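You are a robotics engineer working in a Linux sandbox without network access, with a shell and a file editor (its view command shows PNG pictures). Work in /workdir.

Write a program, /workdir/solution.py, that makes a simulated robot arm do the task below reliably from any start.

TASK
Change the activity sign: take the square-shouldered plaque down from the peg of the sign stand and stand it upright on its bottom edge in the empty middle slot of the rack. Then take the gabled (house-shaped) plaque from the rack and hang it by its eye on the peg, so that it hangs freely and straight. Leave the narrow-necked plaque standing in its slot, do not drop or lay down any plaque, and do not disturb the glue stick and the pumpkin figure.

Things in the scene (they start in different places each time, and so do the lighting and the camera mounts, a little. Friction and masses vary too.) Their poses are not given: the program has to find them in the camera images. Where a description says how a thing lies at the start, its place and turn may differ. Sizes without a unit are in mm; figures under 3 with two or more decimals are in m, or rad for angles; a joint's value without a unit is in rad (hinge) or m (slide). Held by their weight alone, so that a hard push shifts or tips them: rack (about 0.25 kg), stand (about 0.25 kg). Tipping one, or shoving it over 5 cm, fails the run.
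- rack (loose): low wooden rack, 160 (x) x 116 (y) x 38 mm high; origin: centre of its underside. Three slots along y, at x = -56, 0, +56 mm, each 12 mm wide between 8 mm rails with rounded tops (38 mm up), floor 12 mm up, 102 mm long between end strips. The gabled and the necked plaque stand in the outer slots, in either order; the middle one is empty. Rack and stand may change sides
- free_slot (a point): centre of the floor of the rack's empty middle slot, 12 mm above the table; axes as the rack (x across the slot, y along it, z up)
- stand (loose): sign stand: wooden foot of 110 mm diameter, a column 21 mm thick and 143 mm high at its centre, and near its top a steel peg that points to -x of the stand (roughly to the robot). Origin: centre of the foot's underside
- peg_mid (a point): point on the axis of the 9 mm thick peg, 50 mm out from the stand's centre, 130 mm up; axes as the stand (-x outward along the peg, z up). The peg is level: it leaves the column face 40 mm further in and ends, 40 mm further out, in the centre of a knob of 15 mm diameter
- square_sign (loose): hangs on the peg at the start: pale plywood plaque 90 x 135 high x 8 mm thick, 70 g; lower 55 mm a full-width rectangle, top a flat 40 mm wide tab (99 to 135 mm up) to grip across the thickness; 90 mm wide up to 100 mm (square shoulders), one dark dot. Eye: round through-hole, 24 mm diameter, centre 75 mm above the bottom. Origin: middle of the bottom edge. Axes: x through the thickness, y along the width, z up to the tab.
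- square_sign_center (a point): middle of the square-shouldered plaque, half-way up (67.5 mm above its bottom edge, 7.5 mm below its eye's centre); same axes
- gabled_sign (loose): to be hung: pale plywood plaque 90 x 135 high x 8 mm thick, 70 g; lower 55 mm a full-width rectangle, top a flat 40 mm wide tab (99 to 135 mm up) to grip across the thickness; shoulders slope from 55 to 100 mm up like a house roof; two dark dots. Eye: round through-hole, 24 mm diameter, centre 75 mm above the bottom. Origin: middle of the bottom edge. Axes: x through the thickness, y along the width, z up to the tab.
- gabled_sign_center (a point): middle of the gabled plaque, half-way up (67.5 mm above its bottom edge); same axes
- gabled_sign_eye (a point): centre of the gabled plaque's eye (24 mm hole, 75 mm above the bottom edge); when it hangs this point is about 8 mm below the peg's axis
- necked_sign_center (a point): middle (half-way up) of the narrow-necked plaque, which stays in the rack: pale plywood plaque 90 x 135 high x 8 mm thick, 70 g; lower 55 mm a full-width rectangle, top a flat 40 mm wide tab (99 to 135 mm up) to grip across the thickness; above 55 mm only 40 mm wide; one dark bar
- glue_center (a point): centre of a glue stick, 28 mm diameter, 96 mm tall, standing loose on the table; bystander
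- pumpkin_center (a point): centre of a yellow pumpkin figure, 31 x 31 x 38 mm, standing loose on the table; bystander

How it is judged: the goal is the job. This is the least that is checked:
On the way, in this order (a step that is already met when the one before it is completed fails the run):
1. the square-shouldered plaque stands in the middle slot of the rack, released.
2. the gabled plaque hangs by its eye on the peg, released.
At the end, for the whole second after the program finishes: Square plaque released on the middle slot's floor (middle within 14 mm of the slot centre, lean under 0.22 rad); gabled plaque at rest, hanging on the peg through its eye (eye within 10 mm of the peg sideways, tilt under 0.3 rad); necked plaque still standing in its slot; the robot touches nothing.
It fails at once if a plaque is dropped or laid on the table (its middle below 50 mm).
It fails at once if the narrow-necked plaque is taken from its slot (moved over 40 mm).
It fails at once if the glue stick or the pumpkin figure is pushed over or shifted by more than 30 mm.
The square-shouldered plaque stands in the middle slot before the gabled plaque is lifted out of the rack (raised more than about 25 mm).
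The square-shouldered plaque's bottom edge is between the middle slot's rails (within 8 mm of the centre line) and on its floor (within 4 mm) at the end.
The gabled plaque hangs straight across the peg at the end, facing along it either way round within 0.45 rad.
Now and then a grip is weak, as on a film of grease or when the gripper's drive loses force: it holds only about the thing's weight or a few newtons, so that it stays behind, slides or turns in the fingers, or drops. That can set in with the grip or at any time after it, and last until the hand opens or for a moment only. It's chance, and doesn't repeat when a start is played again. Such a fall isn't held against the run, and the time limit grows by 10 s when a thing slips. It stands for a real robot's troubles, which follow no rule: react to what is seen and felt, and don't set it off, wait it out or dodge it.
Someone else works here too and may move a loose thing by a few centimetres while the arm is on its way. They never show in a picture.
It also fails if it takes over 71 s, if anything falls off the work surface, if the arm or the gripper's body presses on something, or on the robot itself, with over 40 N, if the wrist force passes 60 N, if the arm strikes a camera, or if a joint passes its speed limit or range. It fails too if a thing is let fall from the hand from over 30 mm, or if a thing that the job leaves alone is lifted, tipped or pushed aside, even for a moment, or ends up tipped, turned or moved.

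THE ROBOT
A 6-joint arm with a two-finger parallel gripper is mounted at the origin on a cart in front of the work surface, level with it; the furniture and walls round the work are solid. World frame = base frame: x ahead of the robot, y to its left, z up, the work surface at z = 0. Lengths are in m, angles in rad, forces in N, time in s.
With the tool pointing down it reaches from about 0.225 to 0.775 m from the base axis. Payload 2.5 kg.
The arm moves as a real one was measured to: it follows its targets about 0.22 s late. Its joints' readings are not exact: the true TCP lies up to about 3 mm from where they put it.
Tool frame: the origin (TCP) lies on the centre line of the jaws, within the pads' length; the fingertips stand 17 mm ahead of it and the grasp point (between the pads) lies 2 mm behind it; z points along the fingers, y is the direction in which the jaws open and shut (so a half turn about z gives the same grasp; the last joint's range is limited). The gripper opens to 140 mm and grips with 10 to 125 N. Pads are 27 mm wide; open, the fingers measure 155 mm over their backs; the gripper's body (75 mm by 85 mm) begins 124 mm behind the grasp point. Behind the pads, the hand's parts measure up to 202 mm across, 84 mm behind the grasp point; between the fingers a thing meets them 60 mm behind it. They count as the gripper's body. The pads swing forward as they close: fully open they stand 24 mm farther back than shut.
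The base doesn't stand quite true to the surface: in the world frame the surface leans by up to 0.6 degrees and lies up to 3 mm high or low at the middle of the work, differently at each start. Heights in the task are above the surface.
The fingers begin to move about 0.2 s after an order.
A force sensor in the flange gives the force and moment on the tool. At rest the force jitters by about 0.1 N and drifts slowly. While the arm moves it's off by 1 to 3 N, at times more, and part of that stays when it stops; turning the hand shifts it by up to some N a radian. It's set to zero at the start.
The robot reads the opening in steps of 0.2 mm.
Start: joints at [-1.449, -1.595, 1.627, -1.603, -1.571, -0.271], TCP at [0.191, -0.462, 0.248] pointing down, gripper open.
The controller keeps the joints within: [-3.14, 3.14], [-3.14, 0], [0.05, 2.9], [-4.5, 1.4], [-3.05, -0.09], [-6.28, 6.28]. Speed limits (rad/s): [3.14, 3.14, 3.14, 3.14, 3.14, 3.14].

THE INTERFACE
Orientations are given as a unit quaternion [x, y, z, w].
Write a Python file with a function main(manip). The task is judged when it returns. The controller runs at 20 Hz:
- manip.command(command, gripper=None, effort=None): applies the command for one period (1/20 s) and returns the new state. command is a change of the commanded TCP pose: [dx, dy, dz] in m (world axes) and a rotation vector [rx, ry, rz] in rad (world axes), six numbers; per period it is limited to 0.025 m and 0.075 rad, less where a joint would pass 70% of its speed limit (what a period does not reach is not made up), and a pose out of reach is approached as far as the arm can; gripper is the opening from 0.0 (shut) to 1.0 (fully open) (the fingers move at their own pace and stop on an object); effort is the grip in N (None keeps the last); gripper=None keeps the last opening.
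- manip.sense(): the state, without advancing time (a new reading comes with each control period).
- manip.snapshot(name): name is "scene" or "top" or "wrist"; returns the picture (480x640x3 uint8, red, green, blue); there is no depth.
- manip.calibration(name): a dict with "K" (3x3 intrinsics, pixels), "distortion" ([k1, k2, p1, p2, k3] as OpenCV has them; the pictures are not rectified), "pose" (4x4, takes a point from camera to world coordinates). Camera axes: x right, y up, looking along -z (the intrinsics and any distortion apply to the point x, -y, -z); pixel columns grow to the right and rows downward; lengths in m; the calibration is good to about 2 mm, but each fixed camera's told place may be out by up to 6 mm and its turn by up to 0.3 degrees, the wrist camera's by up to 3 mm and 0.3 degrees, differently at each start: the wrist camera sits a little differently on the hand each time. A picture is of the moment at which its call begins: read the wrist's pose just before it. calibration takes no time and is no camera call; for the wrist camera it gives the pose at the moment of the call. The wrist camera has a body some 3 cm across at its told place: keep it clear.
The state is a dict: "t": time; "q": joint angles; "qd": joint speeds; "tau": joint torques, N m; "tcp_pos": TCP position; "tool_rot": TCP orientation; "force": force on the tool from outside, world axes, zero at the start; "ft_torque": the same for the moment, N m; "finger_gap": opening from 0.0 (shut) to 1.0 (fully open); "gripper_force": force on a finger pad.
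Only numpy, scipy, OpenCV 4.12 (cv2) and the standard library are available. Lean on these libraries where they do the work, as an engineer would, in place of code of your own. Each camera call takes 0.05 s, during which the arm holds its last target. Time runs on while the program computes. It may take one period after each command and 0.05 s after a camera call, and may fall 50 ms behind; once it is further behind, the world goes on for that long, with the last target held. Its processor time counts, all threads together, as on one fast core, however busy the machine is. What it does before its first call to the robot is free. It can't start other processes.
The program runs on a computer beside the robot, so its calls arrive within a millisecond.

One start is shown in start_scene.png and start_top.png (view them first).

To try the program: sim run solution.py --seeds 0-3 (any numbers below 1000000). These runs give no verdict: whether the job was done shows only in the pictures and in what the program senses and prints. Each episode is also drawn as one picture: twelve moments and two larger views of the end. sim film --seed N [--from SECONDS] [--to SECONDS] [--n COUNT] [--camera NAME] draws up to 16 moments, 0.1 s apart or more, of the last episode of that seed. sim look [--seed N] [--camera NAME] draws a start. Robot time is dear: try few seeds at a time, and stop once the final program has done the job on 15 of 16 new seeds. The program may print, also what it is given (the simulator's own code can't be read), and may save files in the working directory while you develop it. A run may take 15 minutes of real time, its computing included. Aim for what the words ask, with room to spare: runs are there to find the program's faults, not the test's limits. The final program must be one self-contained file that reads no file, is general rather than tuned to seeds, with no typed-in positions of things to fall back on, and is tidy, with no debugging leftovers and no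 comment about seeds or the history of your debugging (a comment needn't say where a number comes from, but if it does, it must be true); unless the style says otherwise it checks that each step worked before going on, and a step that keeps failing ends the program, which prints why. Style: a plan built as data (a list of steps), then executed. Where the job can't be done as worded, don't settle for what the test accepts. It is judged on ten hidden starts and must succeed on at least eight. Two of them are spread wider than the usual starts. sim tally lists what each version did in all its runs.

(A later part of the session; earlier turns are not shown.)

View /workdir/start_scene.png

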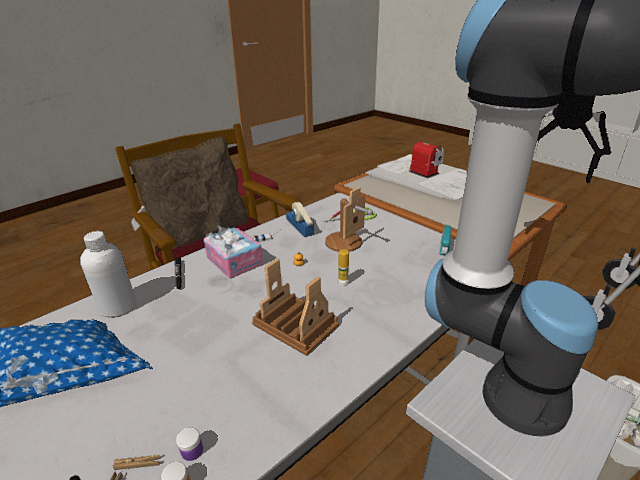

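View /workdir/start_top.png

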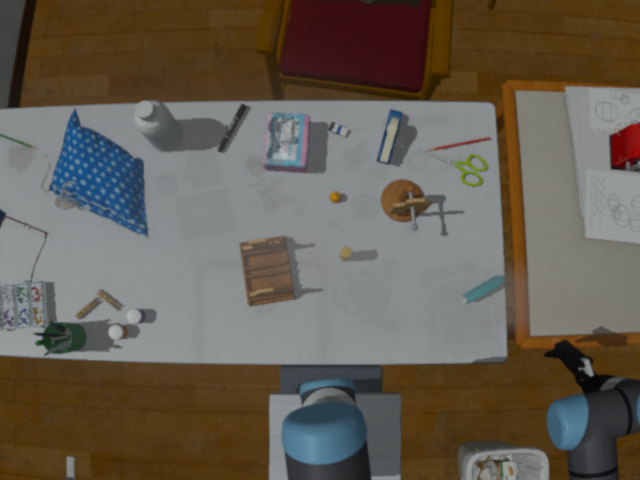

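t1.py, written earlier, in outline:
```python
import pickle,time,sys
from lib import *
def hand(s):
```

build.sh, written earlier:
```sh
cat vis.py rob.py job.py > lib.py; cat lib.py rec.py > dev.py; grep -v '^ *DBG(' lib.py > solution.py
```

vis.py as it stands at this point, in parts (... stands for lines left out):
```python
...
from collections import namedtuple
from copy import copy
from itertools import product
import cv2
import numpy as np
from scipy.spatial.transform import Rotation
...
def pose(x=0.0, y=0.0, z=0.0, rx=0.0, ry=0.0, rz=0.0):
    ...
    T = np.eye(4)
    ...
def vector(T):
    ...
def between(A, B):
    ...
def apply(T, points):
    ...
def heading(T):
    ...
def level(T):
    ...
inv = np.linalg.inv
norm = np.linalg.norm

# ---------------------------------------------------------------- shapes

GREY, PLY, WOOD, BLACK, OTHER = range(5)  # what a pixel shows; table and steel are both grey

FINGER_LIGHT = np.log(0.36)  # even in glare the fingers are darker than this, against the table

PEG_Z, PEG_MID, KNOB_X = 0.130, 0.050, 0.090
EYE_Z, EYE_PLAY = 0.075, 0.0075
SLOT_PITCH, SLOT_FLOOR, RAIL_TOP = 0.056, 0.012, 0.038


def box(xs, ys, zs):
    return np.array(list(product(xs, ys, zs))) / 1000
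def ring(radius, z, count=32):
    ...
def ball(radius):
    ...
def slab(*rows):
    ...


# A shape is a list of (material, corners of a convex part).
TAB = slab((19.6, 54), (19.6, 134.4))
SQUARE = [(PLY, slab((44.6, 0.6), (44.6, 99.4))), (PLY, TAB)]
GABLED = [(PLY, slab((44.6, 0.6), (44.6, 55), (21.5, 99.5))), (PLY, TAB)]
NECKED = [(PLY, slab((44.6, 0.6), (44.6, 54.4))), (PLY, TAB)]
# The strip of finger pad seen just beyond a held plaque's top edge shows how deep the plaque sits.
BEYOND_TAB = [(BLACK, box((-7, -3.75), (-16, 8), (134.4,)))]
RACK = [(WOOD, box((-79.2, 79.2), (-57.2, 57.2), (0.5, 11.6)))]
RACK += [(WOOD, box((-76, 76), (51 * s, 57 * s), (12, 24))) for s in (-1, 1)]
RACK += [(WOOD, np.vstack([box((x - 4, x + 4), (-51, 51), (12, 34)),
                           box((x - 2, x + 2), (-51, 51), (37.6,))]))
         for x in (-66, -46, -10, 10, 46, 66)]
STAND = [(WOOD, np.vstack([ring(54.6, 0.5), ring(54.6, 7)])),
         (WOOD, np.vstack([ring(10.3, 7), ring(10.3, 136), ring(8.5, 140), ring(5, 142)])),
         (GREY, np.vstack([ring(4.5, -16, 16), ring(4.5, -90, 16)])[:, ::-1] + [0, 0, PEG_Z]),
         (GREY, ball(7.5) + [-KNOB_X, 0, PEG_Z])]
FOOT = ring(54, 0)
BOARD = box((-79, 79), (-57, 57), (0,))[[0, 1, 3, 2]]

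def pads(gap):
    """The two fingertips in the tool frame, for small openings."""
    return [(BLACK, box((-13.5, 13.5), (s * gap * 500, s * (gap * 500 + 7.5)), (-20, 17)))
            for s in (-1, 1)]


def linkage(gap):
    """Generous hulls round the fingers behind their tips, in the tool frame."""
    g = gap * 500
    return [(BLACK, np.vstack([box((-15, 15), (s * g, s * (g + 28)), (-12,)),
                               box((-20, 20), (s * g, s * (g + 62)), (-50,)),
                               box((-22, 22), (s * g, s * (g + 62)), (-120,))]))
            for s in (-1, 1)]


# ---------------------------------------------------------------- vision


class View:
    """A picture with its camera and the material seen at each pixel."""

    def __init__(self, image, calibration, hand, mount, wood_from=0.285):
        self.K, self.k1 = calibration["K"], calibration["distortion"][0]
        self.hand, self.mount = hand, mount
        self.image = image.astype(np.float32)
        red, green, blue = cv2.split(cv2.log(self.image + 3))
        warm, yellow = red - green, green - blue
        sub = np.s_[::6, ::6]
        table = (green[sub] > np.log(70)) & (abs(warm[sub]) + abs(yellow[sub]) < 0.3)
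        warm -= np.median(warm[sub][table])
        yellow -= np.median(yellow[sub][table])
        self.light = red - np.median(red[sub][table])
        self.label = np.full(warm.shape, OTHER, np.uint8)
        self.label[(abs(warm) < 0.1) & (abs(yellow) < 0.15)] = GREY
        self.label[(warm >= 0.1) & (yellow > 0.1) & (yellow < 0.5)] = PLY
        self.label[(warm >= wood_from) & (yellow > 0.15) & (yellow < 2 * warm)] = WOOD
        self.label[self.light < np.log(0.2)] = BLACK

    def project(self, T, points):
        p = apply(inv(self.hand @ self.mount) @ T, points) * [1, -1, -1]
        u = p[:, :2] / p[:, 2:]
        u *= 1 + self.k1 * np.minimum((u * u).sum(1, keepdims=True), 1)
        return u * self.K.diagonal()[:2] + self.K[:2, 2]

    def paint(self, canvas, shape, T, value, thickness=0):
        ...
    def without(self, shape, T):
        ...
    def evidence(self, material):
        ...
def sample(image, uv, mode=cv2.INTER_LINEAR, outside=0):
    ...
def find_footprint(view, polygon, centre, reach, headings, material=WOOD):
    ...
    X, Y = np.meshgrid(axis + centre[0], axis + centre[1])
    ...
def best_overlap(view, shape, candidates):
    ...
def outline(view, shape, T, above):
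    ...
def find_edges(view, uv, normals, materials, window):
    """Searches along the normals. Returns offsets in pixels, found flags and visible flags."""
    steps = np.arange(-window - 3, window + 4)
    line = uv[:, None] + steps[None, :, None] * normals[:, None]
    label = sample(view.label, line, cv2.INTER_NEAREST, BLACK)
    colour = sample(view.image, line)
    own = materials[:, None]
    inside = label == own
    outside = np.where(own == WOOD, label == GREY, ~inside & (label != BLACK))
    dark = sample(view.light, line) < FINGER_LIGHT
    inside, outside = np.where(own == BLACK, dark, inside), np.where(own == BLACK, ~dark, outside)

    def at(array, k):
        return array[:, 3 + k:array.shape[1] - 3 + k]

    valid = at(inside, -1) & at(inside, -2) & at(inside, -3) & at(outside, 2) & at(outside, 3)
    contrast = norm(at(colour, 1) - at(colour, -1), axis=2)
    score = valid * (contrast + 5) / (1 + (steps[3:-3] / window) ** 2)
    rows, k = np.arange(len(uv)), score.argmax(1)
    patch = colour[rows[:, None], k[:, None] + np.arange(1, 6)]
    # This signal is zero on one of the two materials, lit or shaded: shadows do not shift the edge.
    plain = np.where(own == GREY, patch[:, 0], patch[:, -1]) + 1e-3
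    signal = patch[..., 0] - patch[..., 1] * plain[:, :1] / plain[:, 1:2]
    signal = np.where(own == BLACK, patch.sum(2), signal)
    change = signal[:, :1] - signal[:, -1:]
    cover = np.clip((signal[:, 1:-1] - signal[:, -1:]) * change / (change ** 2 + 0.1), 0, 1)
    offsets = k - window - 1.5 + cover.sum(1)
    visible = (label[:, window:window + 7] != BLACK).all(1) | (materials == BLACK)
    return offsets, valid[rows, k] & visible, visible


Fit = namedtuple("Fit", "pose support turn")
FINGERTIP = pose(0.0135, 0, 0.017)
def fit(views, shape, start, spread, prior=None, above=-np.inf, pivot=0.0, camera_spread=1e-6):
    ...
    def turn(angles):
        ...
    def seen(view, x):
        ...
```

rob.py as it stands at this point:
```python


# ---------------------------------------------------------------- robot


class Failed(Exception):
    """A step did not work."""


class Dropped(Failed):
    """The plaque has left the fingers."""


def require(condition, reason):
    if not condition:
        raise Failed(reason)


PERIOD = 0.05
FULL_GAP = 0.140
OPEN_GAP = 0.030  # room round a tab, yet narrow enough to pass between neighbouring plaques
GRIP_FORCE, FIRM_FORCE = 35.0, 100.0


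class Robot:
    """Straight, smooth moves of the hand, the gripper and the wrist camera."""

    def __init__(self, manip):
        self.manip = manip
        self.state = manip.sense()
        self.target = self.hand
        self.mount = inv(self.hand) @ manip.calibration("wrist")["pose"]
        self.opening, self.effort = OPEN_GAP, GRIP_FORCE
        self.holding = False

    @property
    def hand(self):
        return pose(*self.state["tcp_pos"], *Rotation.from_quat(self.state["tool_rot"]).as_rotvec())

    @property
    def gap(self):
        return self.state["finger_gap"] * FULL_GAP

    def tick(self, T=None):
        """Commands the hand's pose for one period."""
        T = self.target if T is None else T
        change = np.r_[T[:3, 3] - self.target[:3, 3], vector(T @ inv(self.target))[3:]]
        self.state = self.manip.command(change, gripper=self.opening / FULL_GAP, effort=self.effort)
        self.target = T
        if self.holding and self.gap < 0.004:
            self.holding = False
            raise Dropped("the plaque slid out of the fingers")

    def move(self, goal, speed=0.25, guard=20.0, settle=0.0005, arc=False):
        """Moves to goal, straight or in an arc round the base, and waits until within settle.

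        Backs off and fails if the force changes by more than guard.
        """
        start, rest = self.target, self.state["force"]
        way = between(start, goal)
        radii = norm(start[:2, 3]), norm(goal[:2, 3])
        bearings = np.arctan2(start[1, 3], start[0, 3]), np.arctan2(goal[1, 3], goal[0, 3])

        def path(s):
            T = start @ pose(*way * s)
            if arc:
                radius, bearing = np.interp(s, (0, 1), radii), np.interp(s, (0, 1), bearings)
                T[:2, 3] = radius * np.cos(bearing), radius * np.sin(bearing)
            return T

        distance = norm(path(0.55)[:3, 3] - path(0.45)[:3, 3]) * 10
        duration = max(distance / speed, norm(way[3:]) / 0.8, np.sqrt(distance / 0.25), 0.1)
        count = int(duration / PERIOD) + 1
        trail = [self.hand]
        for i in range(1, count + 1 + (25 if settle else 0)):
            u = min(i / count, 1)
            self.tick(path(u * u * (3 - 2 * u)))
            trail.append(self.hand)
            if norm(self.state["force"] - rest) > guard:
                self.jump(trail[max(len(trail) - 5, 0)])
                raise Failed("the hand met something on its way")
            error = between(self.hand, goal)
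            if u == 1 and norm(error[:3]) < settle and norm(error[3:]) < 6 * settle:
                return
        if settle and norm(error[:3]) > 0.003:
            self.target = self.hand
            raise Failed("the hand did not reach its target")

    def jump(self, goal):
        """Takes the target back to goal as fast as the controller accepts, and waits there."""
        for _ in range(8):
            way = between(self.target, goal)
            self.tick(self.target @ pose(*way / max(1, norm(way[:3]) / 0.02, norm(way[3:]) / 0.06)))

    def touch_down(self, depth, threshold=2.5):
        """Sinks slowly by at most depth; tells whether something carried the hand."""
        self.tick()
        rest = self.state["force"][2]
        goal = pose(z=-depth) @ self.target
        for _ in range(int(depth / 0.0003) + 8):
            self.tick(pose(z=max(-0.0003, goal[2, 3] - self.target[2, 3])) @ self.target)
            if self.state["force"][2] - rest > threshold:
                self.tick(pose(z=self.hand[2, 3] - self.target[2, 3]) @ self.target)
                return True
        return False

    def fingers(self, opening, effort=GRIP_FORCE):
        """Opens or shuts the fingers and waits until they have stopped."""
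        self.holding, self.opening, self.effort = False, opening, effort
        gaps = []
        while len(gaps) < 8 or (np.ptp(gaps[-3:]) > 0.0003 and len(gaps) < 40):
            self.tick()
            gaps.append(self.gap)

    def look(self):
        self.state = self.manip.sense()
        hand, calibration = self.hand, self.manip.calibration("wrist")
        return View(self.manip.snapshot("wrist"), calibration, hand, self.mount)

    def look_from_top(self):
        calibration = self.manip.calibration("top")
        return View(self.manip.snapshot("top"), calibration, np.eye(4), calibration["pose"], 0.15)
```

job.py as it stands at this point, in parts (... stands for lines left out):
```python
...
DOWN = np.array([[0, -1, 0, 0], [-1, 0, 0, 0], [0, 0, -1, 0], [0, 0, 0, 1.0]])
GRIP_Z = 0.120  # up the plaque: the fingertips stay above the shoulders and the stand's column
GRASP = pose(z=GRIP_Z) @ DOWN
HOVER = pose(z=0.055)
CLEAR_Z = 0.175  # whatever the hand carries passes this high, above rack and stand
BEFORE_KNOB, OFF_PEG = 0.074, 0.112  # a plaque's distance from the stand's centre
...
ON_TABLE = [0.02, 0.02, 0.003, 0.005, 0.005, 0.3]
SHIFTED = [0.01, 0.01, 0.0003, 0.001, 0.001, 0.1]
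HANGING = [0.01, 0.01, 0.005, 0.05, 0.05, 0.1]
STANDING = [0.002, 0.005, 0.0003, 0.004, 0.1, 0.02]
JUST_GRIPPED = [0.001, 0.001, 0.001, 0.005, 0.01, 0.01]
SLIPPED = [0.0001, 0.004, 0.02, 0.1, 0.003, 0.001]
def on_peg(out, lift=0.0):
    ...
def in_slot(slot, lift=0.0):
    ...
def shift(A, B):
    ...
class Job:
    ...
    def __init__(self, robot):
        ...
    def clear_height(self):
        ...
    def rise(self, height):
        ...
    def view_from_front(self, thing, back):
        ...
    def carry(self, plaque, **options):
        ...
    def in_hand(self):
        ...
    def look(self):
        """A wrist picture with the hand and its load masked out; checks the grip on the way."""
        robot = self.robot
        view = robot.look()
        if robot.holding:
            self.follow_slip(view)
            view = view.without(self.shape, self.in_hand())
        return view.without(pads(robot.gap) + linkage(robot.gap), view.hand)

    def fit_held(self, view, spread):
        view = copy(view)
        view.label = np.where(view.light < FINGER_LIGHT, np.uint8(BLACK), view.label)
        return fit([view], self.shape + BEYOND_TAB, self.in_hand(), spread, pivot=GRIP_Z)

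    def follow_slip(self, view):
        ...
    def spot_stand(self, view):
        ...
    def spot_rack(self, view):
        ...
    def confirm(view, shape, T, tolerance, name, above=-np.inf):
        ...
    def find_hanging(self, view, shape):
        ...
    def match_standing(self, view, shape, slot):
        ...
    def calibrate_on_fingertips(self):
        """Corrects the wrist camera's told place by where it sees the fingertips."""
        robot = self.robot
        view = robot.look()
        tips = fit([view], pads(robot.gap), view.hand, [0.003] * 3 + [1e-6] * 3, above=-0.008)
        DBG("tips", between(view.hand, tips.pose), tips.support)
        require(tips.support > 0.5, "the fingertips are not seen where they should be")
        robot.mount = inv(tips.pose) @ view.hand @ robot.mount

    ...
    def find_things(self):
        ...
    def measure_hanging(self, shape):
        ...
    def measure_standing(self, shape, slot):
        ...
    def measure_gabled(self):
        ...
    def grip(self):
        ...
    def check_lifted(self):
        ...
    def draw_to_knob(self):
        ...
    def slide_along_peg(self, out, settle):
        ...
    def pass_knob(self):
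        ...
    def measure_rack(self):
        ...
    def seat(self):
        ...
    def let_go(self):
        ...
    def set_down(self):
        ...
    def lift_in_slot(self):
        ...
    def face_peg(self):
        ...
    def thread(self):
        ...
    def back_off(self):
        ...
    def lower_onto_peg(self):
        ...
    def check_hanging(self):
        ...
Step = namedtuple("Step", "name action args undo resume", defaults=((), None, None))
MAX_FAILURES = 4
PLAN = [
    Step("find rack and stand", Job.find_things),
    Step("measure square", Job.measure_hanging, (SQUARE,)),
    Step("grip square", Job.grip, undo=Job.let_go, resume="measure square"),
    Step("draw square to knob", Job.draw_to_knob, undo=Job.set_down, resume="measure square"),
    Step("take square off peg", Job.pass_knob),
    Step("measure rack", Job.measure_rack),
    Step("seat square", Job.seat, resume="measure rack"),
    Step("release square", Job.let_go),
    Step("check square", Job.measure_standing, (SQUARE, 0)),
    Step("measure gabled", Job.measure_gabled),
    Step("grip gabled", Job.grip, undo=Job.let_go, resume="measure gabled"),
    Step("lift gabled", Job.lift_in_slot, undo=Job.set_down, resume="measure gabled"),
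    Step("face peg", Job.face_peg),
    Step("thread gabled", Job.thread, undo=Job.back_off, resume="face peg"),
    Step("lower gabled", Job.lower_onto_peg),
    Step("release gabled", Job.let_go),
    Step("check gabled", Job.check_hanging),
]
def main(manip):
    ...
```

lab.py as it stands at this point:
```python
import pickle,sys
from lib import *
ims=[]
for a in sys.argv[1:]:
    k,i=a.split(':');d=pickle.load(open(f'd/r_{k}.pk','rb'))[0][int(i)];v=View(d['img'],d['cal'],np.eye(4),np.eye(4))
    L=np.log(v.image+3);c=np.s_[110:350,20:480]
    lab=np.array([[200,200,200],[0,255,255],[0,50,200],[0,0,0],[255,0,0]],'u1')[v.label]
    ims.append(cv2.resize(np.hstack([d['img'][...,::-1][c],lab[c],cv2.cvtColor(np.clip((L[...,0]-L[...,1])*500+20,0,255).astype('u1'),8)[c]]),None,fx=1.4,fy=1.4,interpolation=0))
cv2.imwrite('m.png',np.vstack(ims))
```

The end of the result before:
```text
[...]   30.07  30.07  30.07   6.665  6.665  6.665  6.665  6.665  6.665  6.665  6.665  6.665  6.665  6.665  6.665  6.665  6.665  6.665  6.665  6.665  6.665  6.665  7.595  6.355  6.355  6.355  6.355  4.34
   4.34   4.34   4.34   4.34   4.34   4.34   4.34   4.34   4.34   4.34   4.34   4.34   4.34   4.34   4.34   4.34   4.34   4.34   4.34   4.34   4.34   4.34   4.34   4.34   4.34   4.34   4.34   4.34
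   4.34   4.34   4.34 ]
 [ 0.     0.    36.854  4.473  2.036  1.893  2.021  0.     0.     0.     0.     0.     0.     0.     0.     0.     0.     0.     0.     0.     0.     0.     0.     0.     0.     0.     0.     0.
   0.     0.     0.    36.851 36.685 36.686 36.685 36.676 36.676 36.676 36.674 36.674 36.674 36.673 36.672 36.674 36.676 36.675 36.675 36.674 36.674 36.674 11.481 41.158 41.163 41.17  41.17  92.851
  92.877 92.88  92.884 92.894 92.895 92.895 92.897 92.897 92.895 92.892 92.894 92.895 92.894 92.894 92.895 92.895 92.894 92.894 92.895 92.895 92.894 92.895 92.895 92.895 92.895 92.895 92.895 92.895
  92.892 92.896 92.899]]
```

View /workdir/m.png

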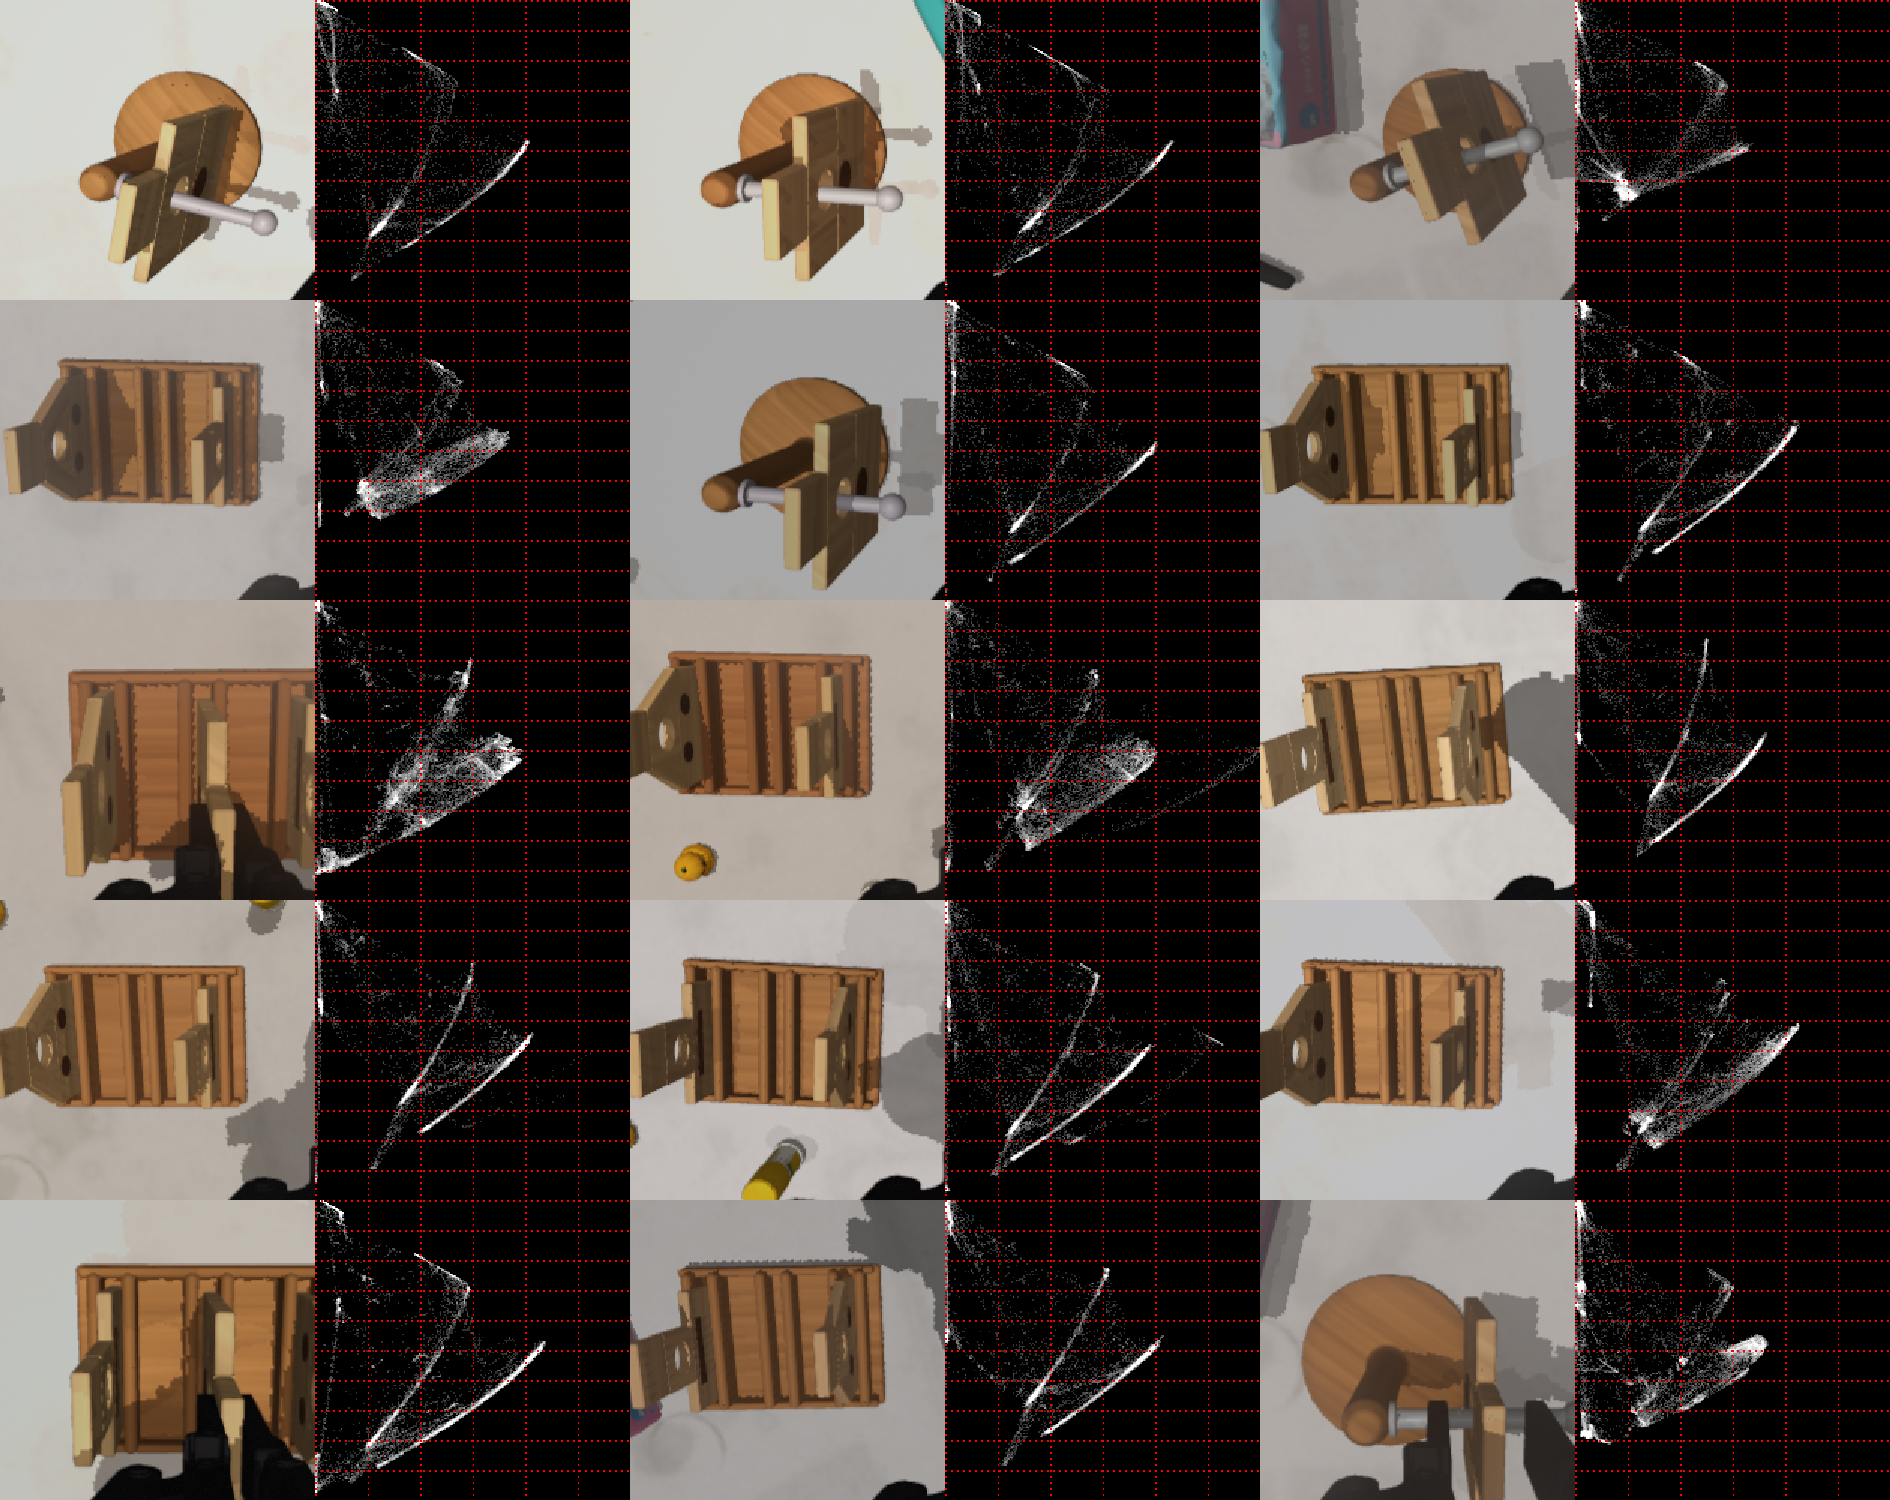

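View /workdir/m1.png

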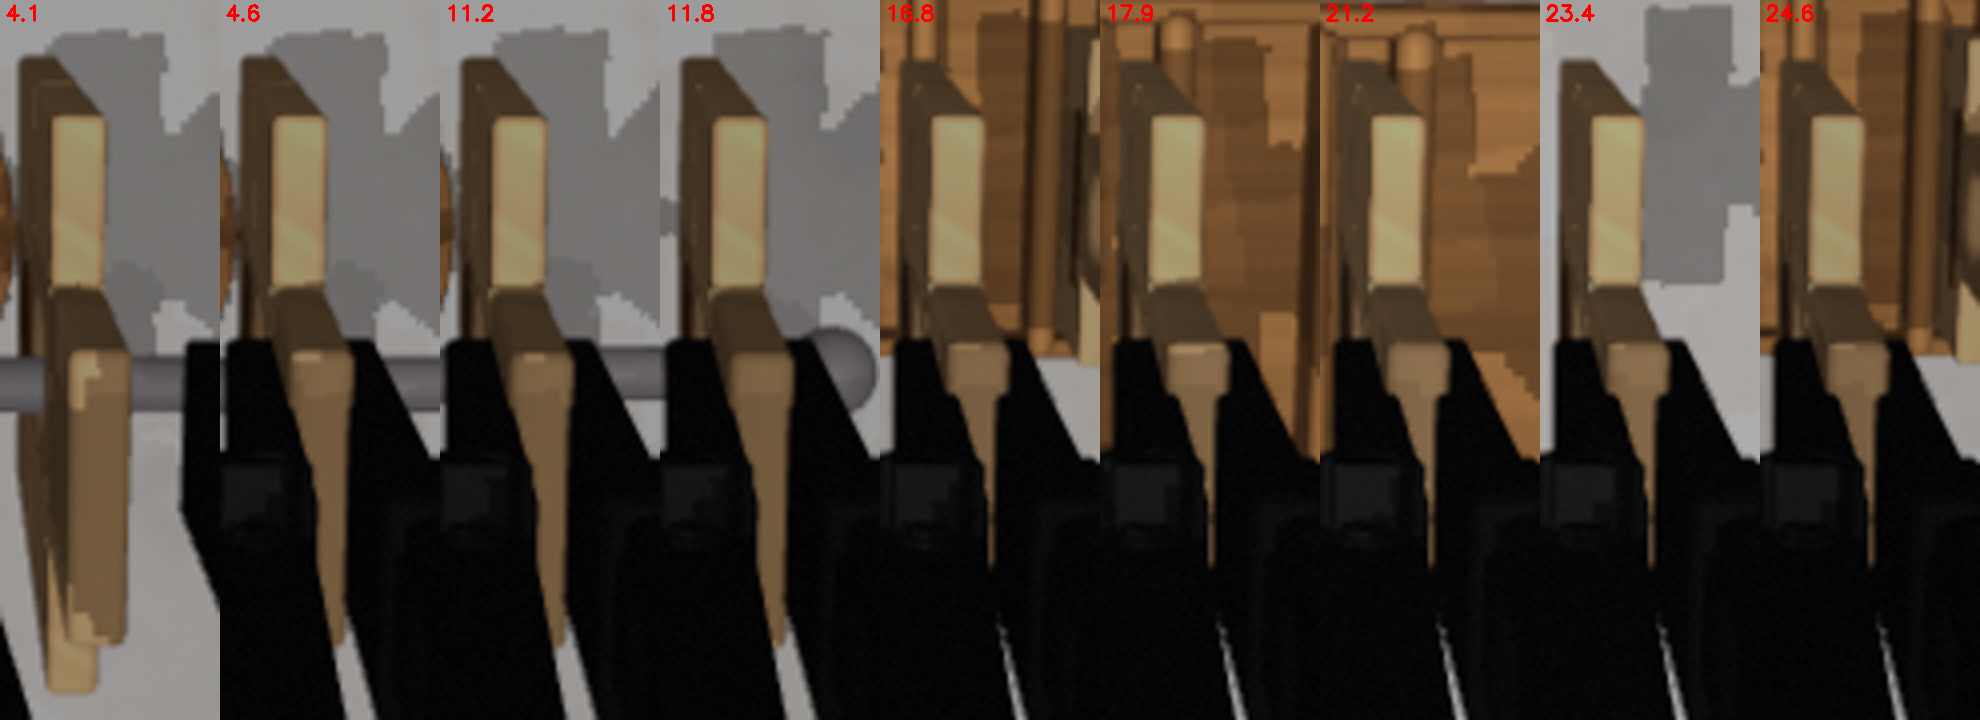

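```bash
cd /workdir; python3 - <<'E'
s=open('vis.py').read()
a=s.index("    def __init__(self, image");b=s.index("    def project(")
s=s[:a]+'''    def __init__(self, image, calibration, hand, mount):
        self.K, self.k1 = calibration["K"], calibration["distortion"][0]
        self.hand, self.mount = hand, mount
        self.image = image.astype(np.float32)
        some = self.image[::6, ::6].reshape(-1, 3)
        table = some[(some[:, 1] > 60) & (np.ptp(some, axis=1) < 0.25 * some[:, 1])]
        red, green, blue = cv2.split(cv2.GaussianBlur(self.image, (3, 3), 0.5) / np.median(table, 0))
        tint = red - blue
        warm = ((tint > 0.15 * red) & (tint < 0.8 * red)
                & (red - green > 0) & (red - green < 0.8 * tint))
        self.label = np.full(red.shape, OTHER, np.uint8)
        self.label[(abs(tint) <= 0.15 * red) & (abs(red - green) < 0.12 * red)] = GREY
        self.label[warm] = WOOD
        self.label[red < 0.18] = BLACK
        self.finger = red < np.where(warm, 0.3, 0.42)  # glare brightens the black fingers
        self.pale = (green + blue) / 2
        self.chroma = red - self.pale

    def tell_plywood(self, centres):
        """Relabels as PLY what is paler than the wood found round the given places.

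        In light and shade, the wood's paleness is one smooth function of its chroma, plus glare
        that varies slowly over the picture. That function is fitted; plywood lies above it.
        """
        region = np.zeros_like(self.label)
        for T in centres:
            if apply(inv(self.hand @ self.mount), T[:3, 3])[2] < -0.2:
                self.paint(region, [(WOOD, ring(90, 10))], T, lambda _: 1)
        wooden = self.label == WOOD
        rows, columns = np.nonzero(wooden)
        chroma, pale = self.chroma[wooden], self.pale[wooden]
        use = (cv2.erode(np.uint8(wooden), np.ones((5, 5))) & region)[wooden] > 0
        use[1::2] = False
        if use.sum() < 200:
            self.label[wooden] = PLY
            return
        u, v = (np.clip((i - np.median(i[use])) / 100, -1, 1) for i in (columns, rows))
        terms = np.c_[np.ones(len(u)), chroma, chroma ** 2, u, v]
        excess = pale - 0.6 * chroma - 1.5 * chroma ** 2
        A, b = terms[use], excess[use]
        x = np.r_[np.quantile(b, 0.25), 0, 0, 0, 0]
        for width in (0.04, 0.03, 0.03, 0.02, 0.02, 0.02):
            r = b - A @ x
            weighted = A.T * np.exp(-(r / np.where(r > 0, width, 3 * width)) ** 2) / len(b)
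            x = np.linalg.solve(weighted @ A + np.diag([1e-6, 1e-4, 1e-4, 3e-3, 3e-3]), weighted @ b)
        self.label[wooden] = np.where(excess - terms @ x > 0.3 * chroma, PLY, WOOD)

'''+s[b:]
s=s.replace("FINGER_LIGHT = np.log(0.36)  # even in glare the fingers are darker than this, against the table\n\n","")
s=s.replace("dark = sample(view.light, line) < FINGER_LIGHT","dark = sample(np.uint8(view.finger), line, cv2.INTER_NEAREST) > 0")
s=s.replace("    inside = label == own\n","    inside = (label == own) | ((own == WOOD) & (label == PLY))\n")
s=s.replace("np.median(table, 0))","np.median(table, axis=0))")
a=s.index("# The strip of finger pad");b=s.index("RACK = [(WOOD")
s=s[:a]+s[b:]
s=s.replace("def linkage(gap):",'''def beyond_tab(gap):
    """The strip of pad seen just beyond a held plaque's top edge; it shows how deep the tab sits."""
    face = min(gap * 500, 3.75)
    return [(BLACK, box((-face - 3, -face), (-12, 10), (134.4,)))]


def linkage(gap):''')
open('vis.py','w').write(s)
s=open('rob.py').read()
s=s.replace('calibration["pose"], 0.15)','calibration["pose"])').replace("35.0, 100.0","35.0, 50.0").replace("self.gap < 0.004","self.gap < 0.003")
open('rob.py','w').write(s)
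s=open('job.py').read()
s=s.replace("view.light < FINGER_LIGHT","view.finger").replace("BEYOND_TAB","beyond_tab(self.robot.gap)")
s=s.replace('''        view = robot.look()
        if robot.holding:''','''        view = self.picture()
        if robot.holding:''').replace('''        view = robot.look()
        seen = self.fit_held''','''        view = self.picture()
        seen = self.fit_held''').replace('''    def look(self):''','''    def picture(self):
        view = self.robot.look()
        view.tell_plywood([self.stand, self.rack])
        return view

    def look(self):''')
open('job.py','w').write(s)
E
sh build.sh; cat > lab.py <<'E'
import pickle,sys,time
from lib import *
from t1 import hand
def load(k):
    D=pickle.load(open(f'd/r_{k}.pk','rb'))[0];top=View(D[0]['img'],D[0]['cal'],np.eye(4),D[0]['cal']['pose'])
    S,a=find_footprint(top,FOOT,(.55,0),.45,[0]);R,b=find_footprint(top,BOARD,(.55,0),.45,np.arange(-.9,.91,.1));return D,S,R,a,b
if __name__=='__main__':
  ims=[]
  for a in sys.argv[1:]:
    k,i=a.split(':');i=int(i);D,S,R,p,q=load(k);d=D[i];t=time.time();v=View(d['img'],d['cal'],np.eye(4),d['cal']['pose']);v.tell_plywood([S,R]);print(a,p,q,time.time()-t)
    x=40 if i==2 else 110 if d['s']['tcp_pos'][2]>.29 else 200;c=np.s_[120:320,x:x+210]
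    lab=np.array([[200,200,200],[0,255,255],[0,50,200],[0,0,0],[255,0,0]],'u1')[v.label];lab[v.finger]//=2
    ims.append(cv2.resize(np.hstack([d['img'][...,::-1][c],lab[c]]),None,fx=1.5,fy=1.5,interpolation=0))
  while len(ims)%3:ims.append(ims[0]*0)
  cv2.imwrite('m.png',np.vstack([np.hstack(ims[i:i+3]) for i in range(0,len(ims),3)]))
E
python3 lab.py 60498:2 61912:2 57241:2 57241:-2 51126:2 51126:18 55320:10 55320:8 57721:9 62719:9 51711:9 60306:9 60498:15 59941:8 57241:5 51711:14 51711:2 55320:14
```

View /workdir/m.png

```text
60498:2 0.8833082914352417 0.9161258935928345 0.011582136154174805
61912:2 0.8299106955528259 0.9014892578125 0.012270212173461914
57241:2 0.8632556200027466 0.8913414478302002 0.008592605590820312
57241:-2 0.8632556200027466 0.8913414478302002 0.009573698043823242
51126:2 0.8119837045669556 0.8721754550933838 0.00826406478881836
51126:18 0.8119837045669556 0.8721754550933838 0.008463382720947266
55320:10 0.7936291098594666 0.9067221879959106 0.01012873649597168
55320:8 0.7936291098594666 0.9067221879959106 0.008023262023925781
57721:9 0.7911958694458008 0.913087010383606 0.008271932601928711
62719:9 0.8770566582679749 0.9258061051368713 0.008517026901245117
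51711:9 0.8591569662094116 0.9016603231430054 0.008728265762329102
60306:9 0.8641679286956787 0.9010965824127197 0.008718490600585938
60498:15 0.8833082914352417 0.9161258935928345 0.009324073791503906
59941:8 0.8585708141326904 0.8938968181610107 0.008273839950561523
57241:5 0.8632556200027466 0.8913414478302002 0.007249593734741211
51711:14 0.8591569662094116 0.9016603231430054 0.008153915405273438
51711:2 0.8591569662094116 0.9016603231430054 0.00862574577331543
55320:14 0.7936291098594666 0.9067221879959106 0.008177757263183594
```

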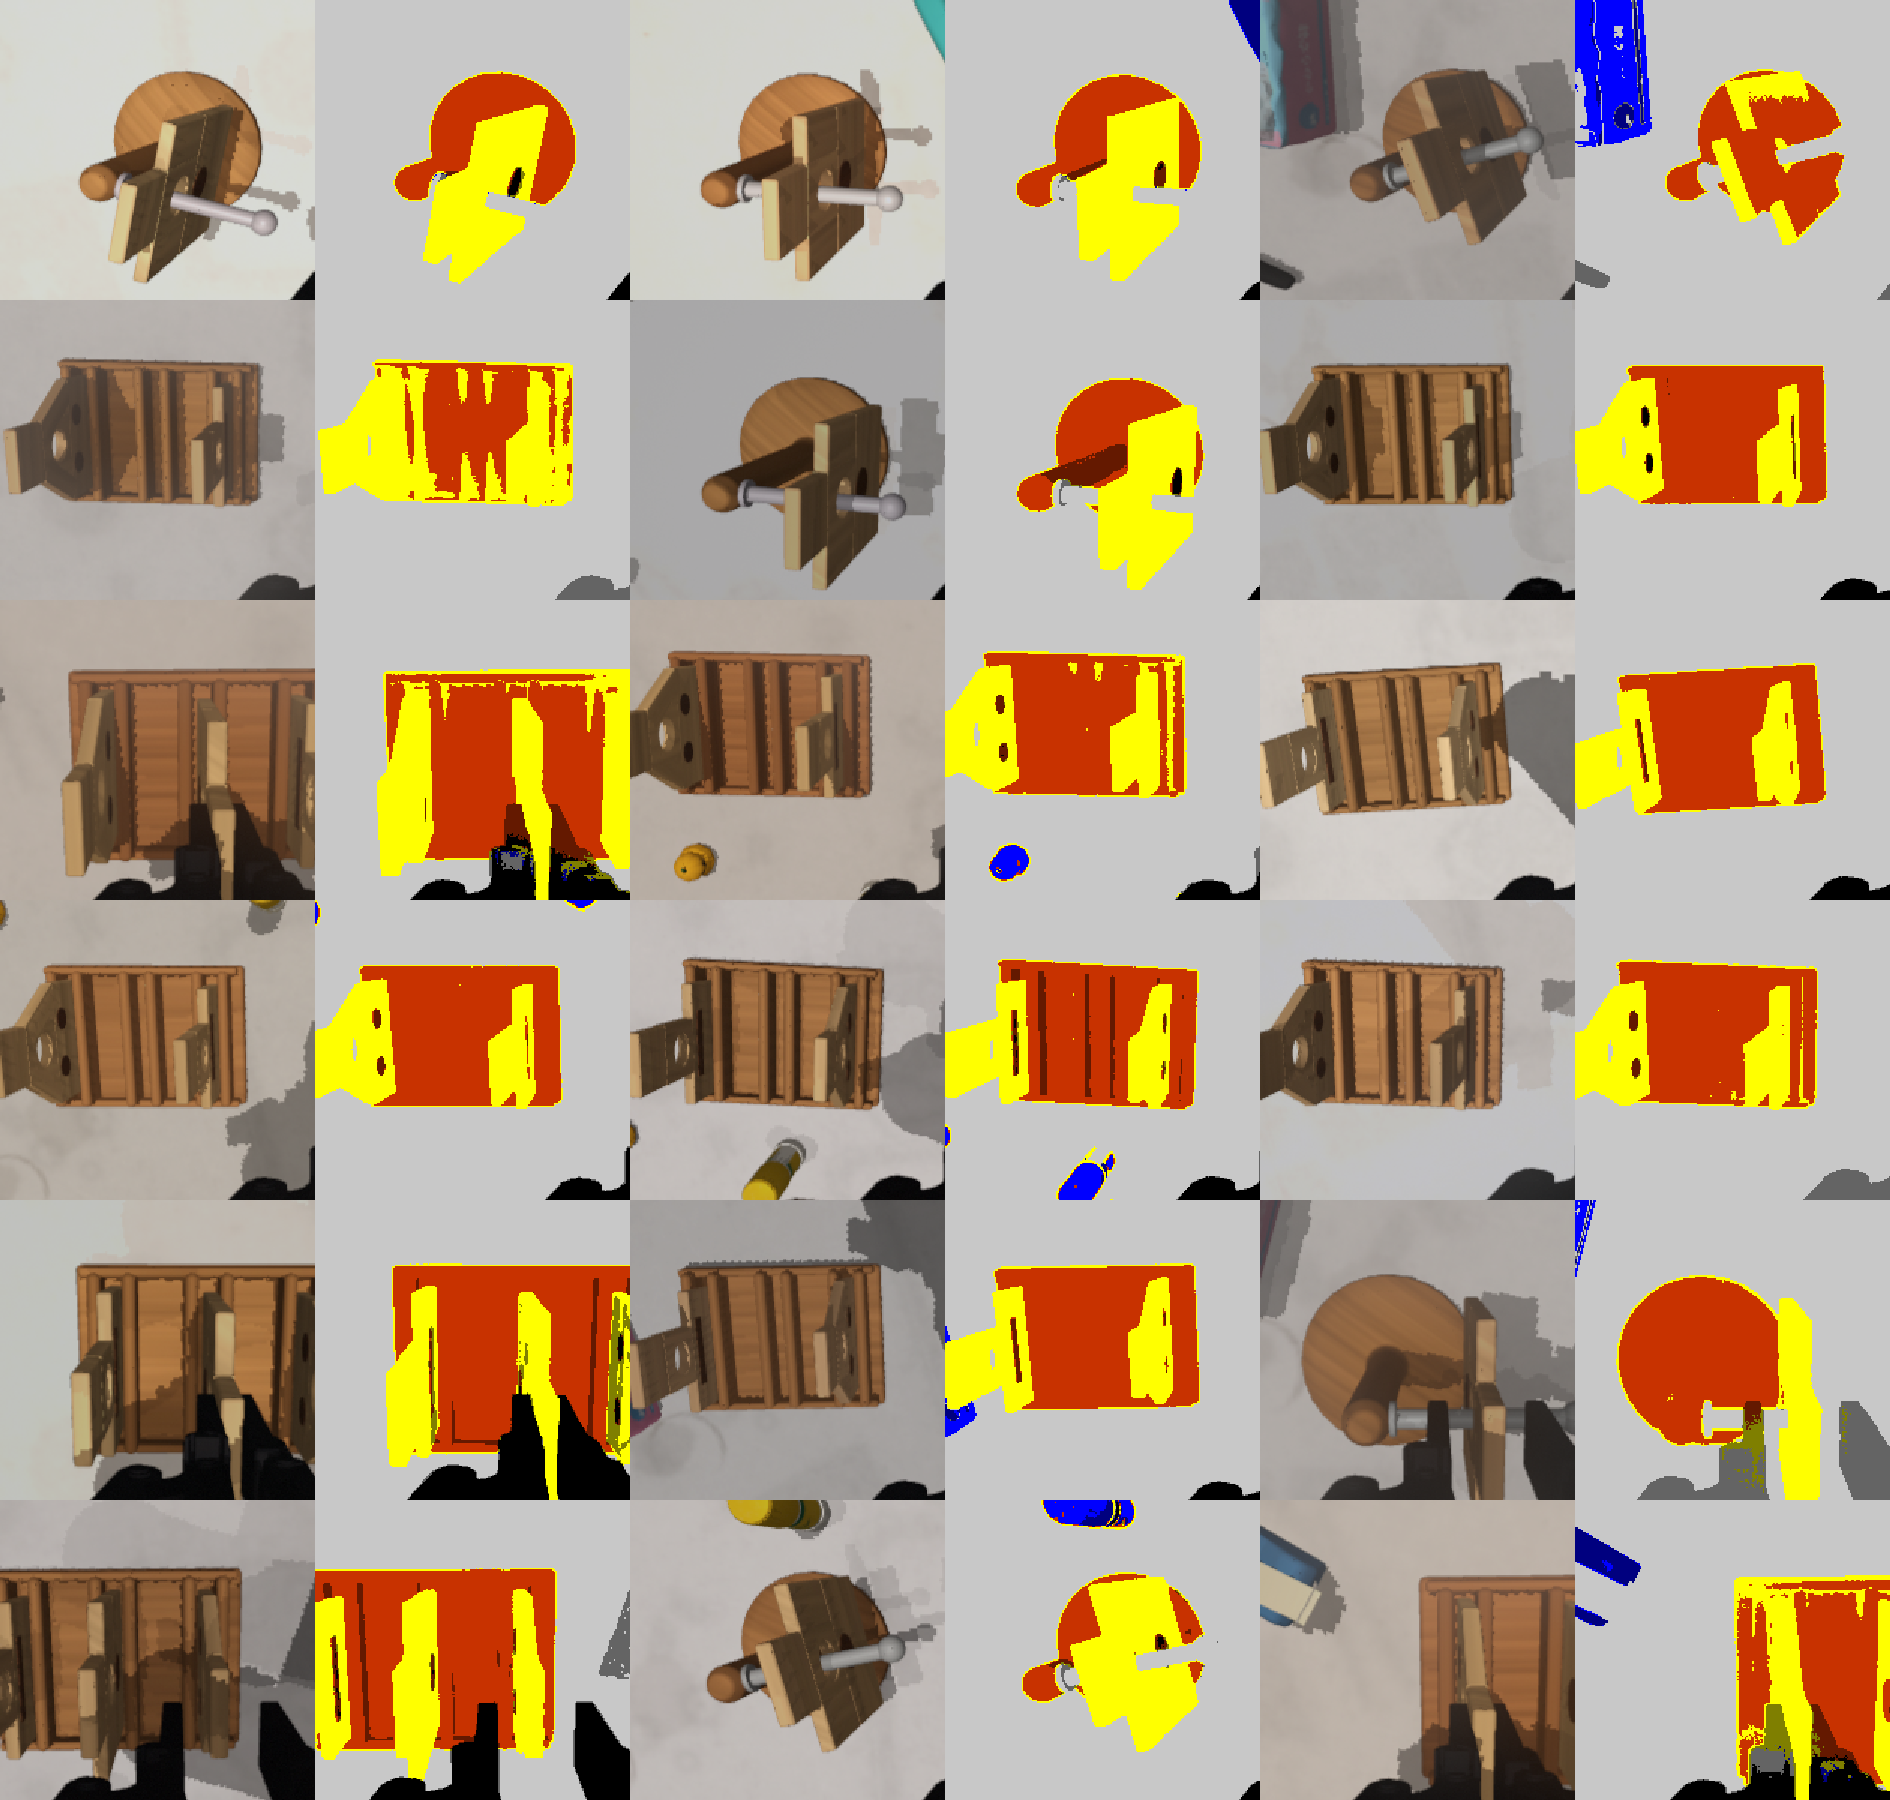

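```bash
cd /workdir; cat > hz.py <<'E'
from lab import *
ims=[]
for k,i in(('57241',2),('57241',5),('55320',10),('55320',2),('51711',2),('59941',2)):
    d=pickle.load(open(f'd/r_{k}.pk','rb'))[0][i];I=d['img'].astype('f4');row=[cv2.resize(np.clip(I[...,::-1]*3,0,255).astype('u1'),None,fx=.6,fy=.6)]
    m=cv2.erode(np.uint8(I[...,0]<70),np.ones((5,5)))>0;m[:250]=0
    for s in(8,15,25,40):
        B=cv2.GaussianBlur(I[...,1],(0,0),s);w=(I[...,1]-8)/np.maximum(B-8,3)
        H=cv2.applyColorMap(np.clip(w*255,0,255).astype('u1'),cv2.COLORMAP_TURBO);H[~m]=128;row.append(cv2.resize(H,None,fx=.6,fy=.6))
    ims.append(np.hstack(row))
cv2.imwrite('m.png',np.vstack(ims))
E
python3 hz.py
```

View /workdir/m.png

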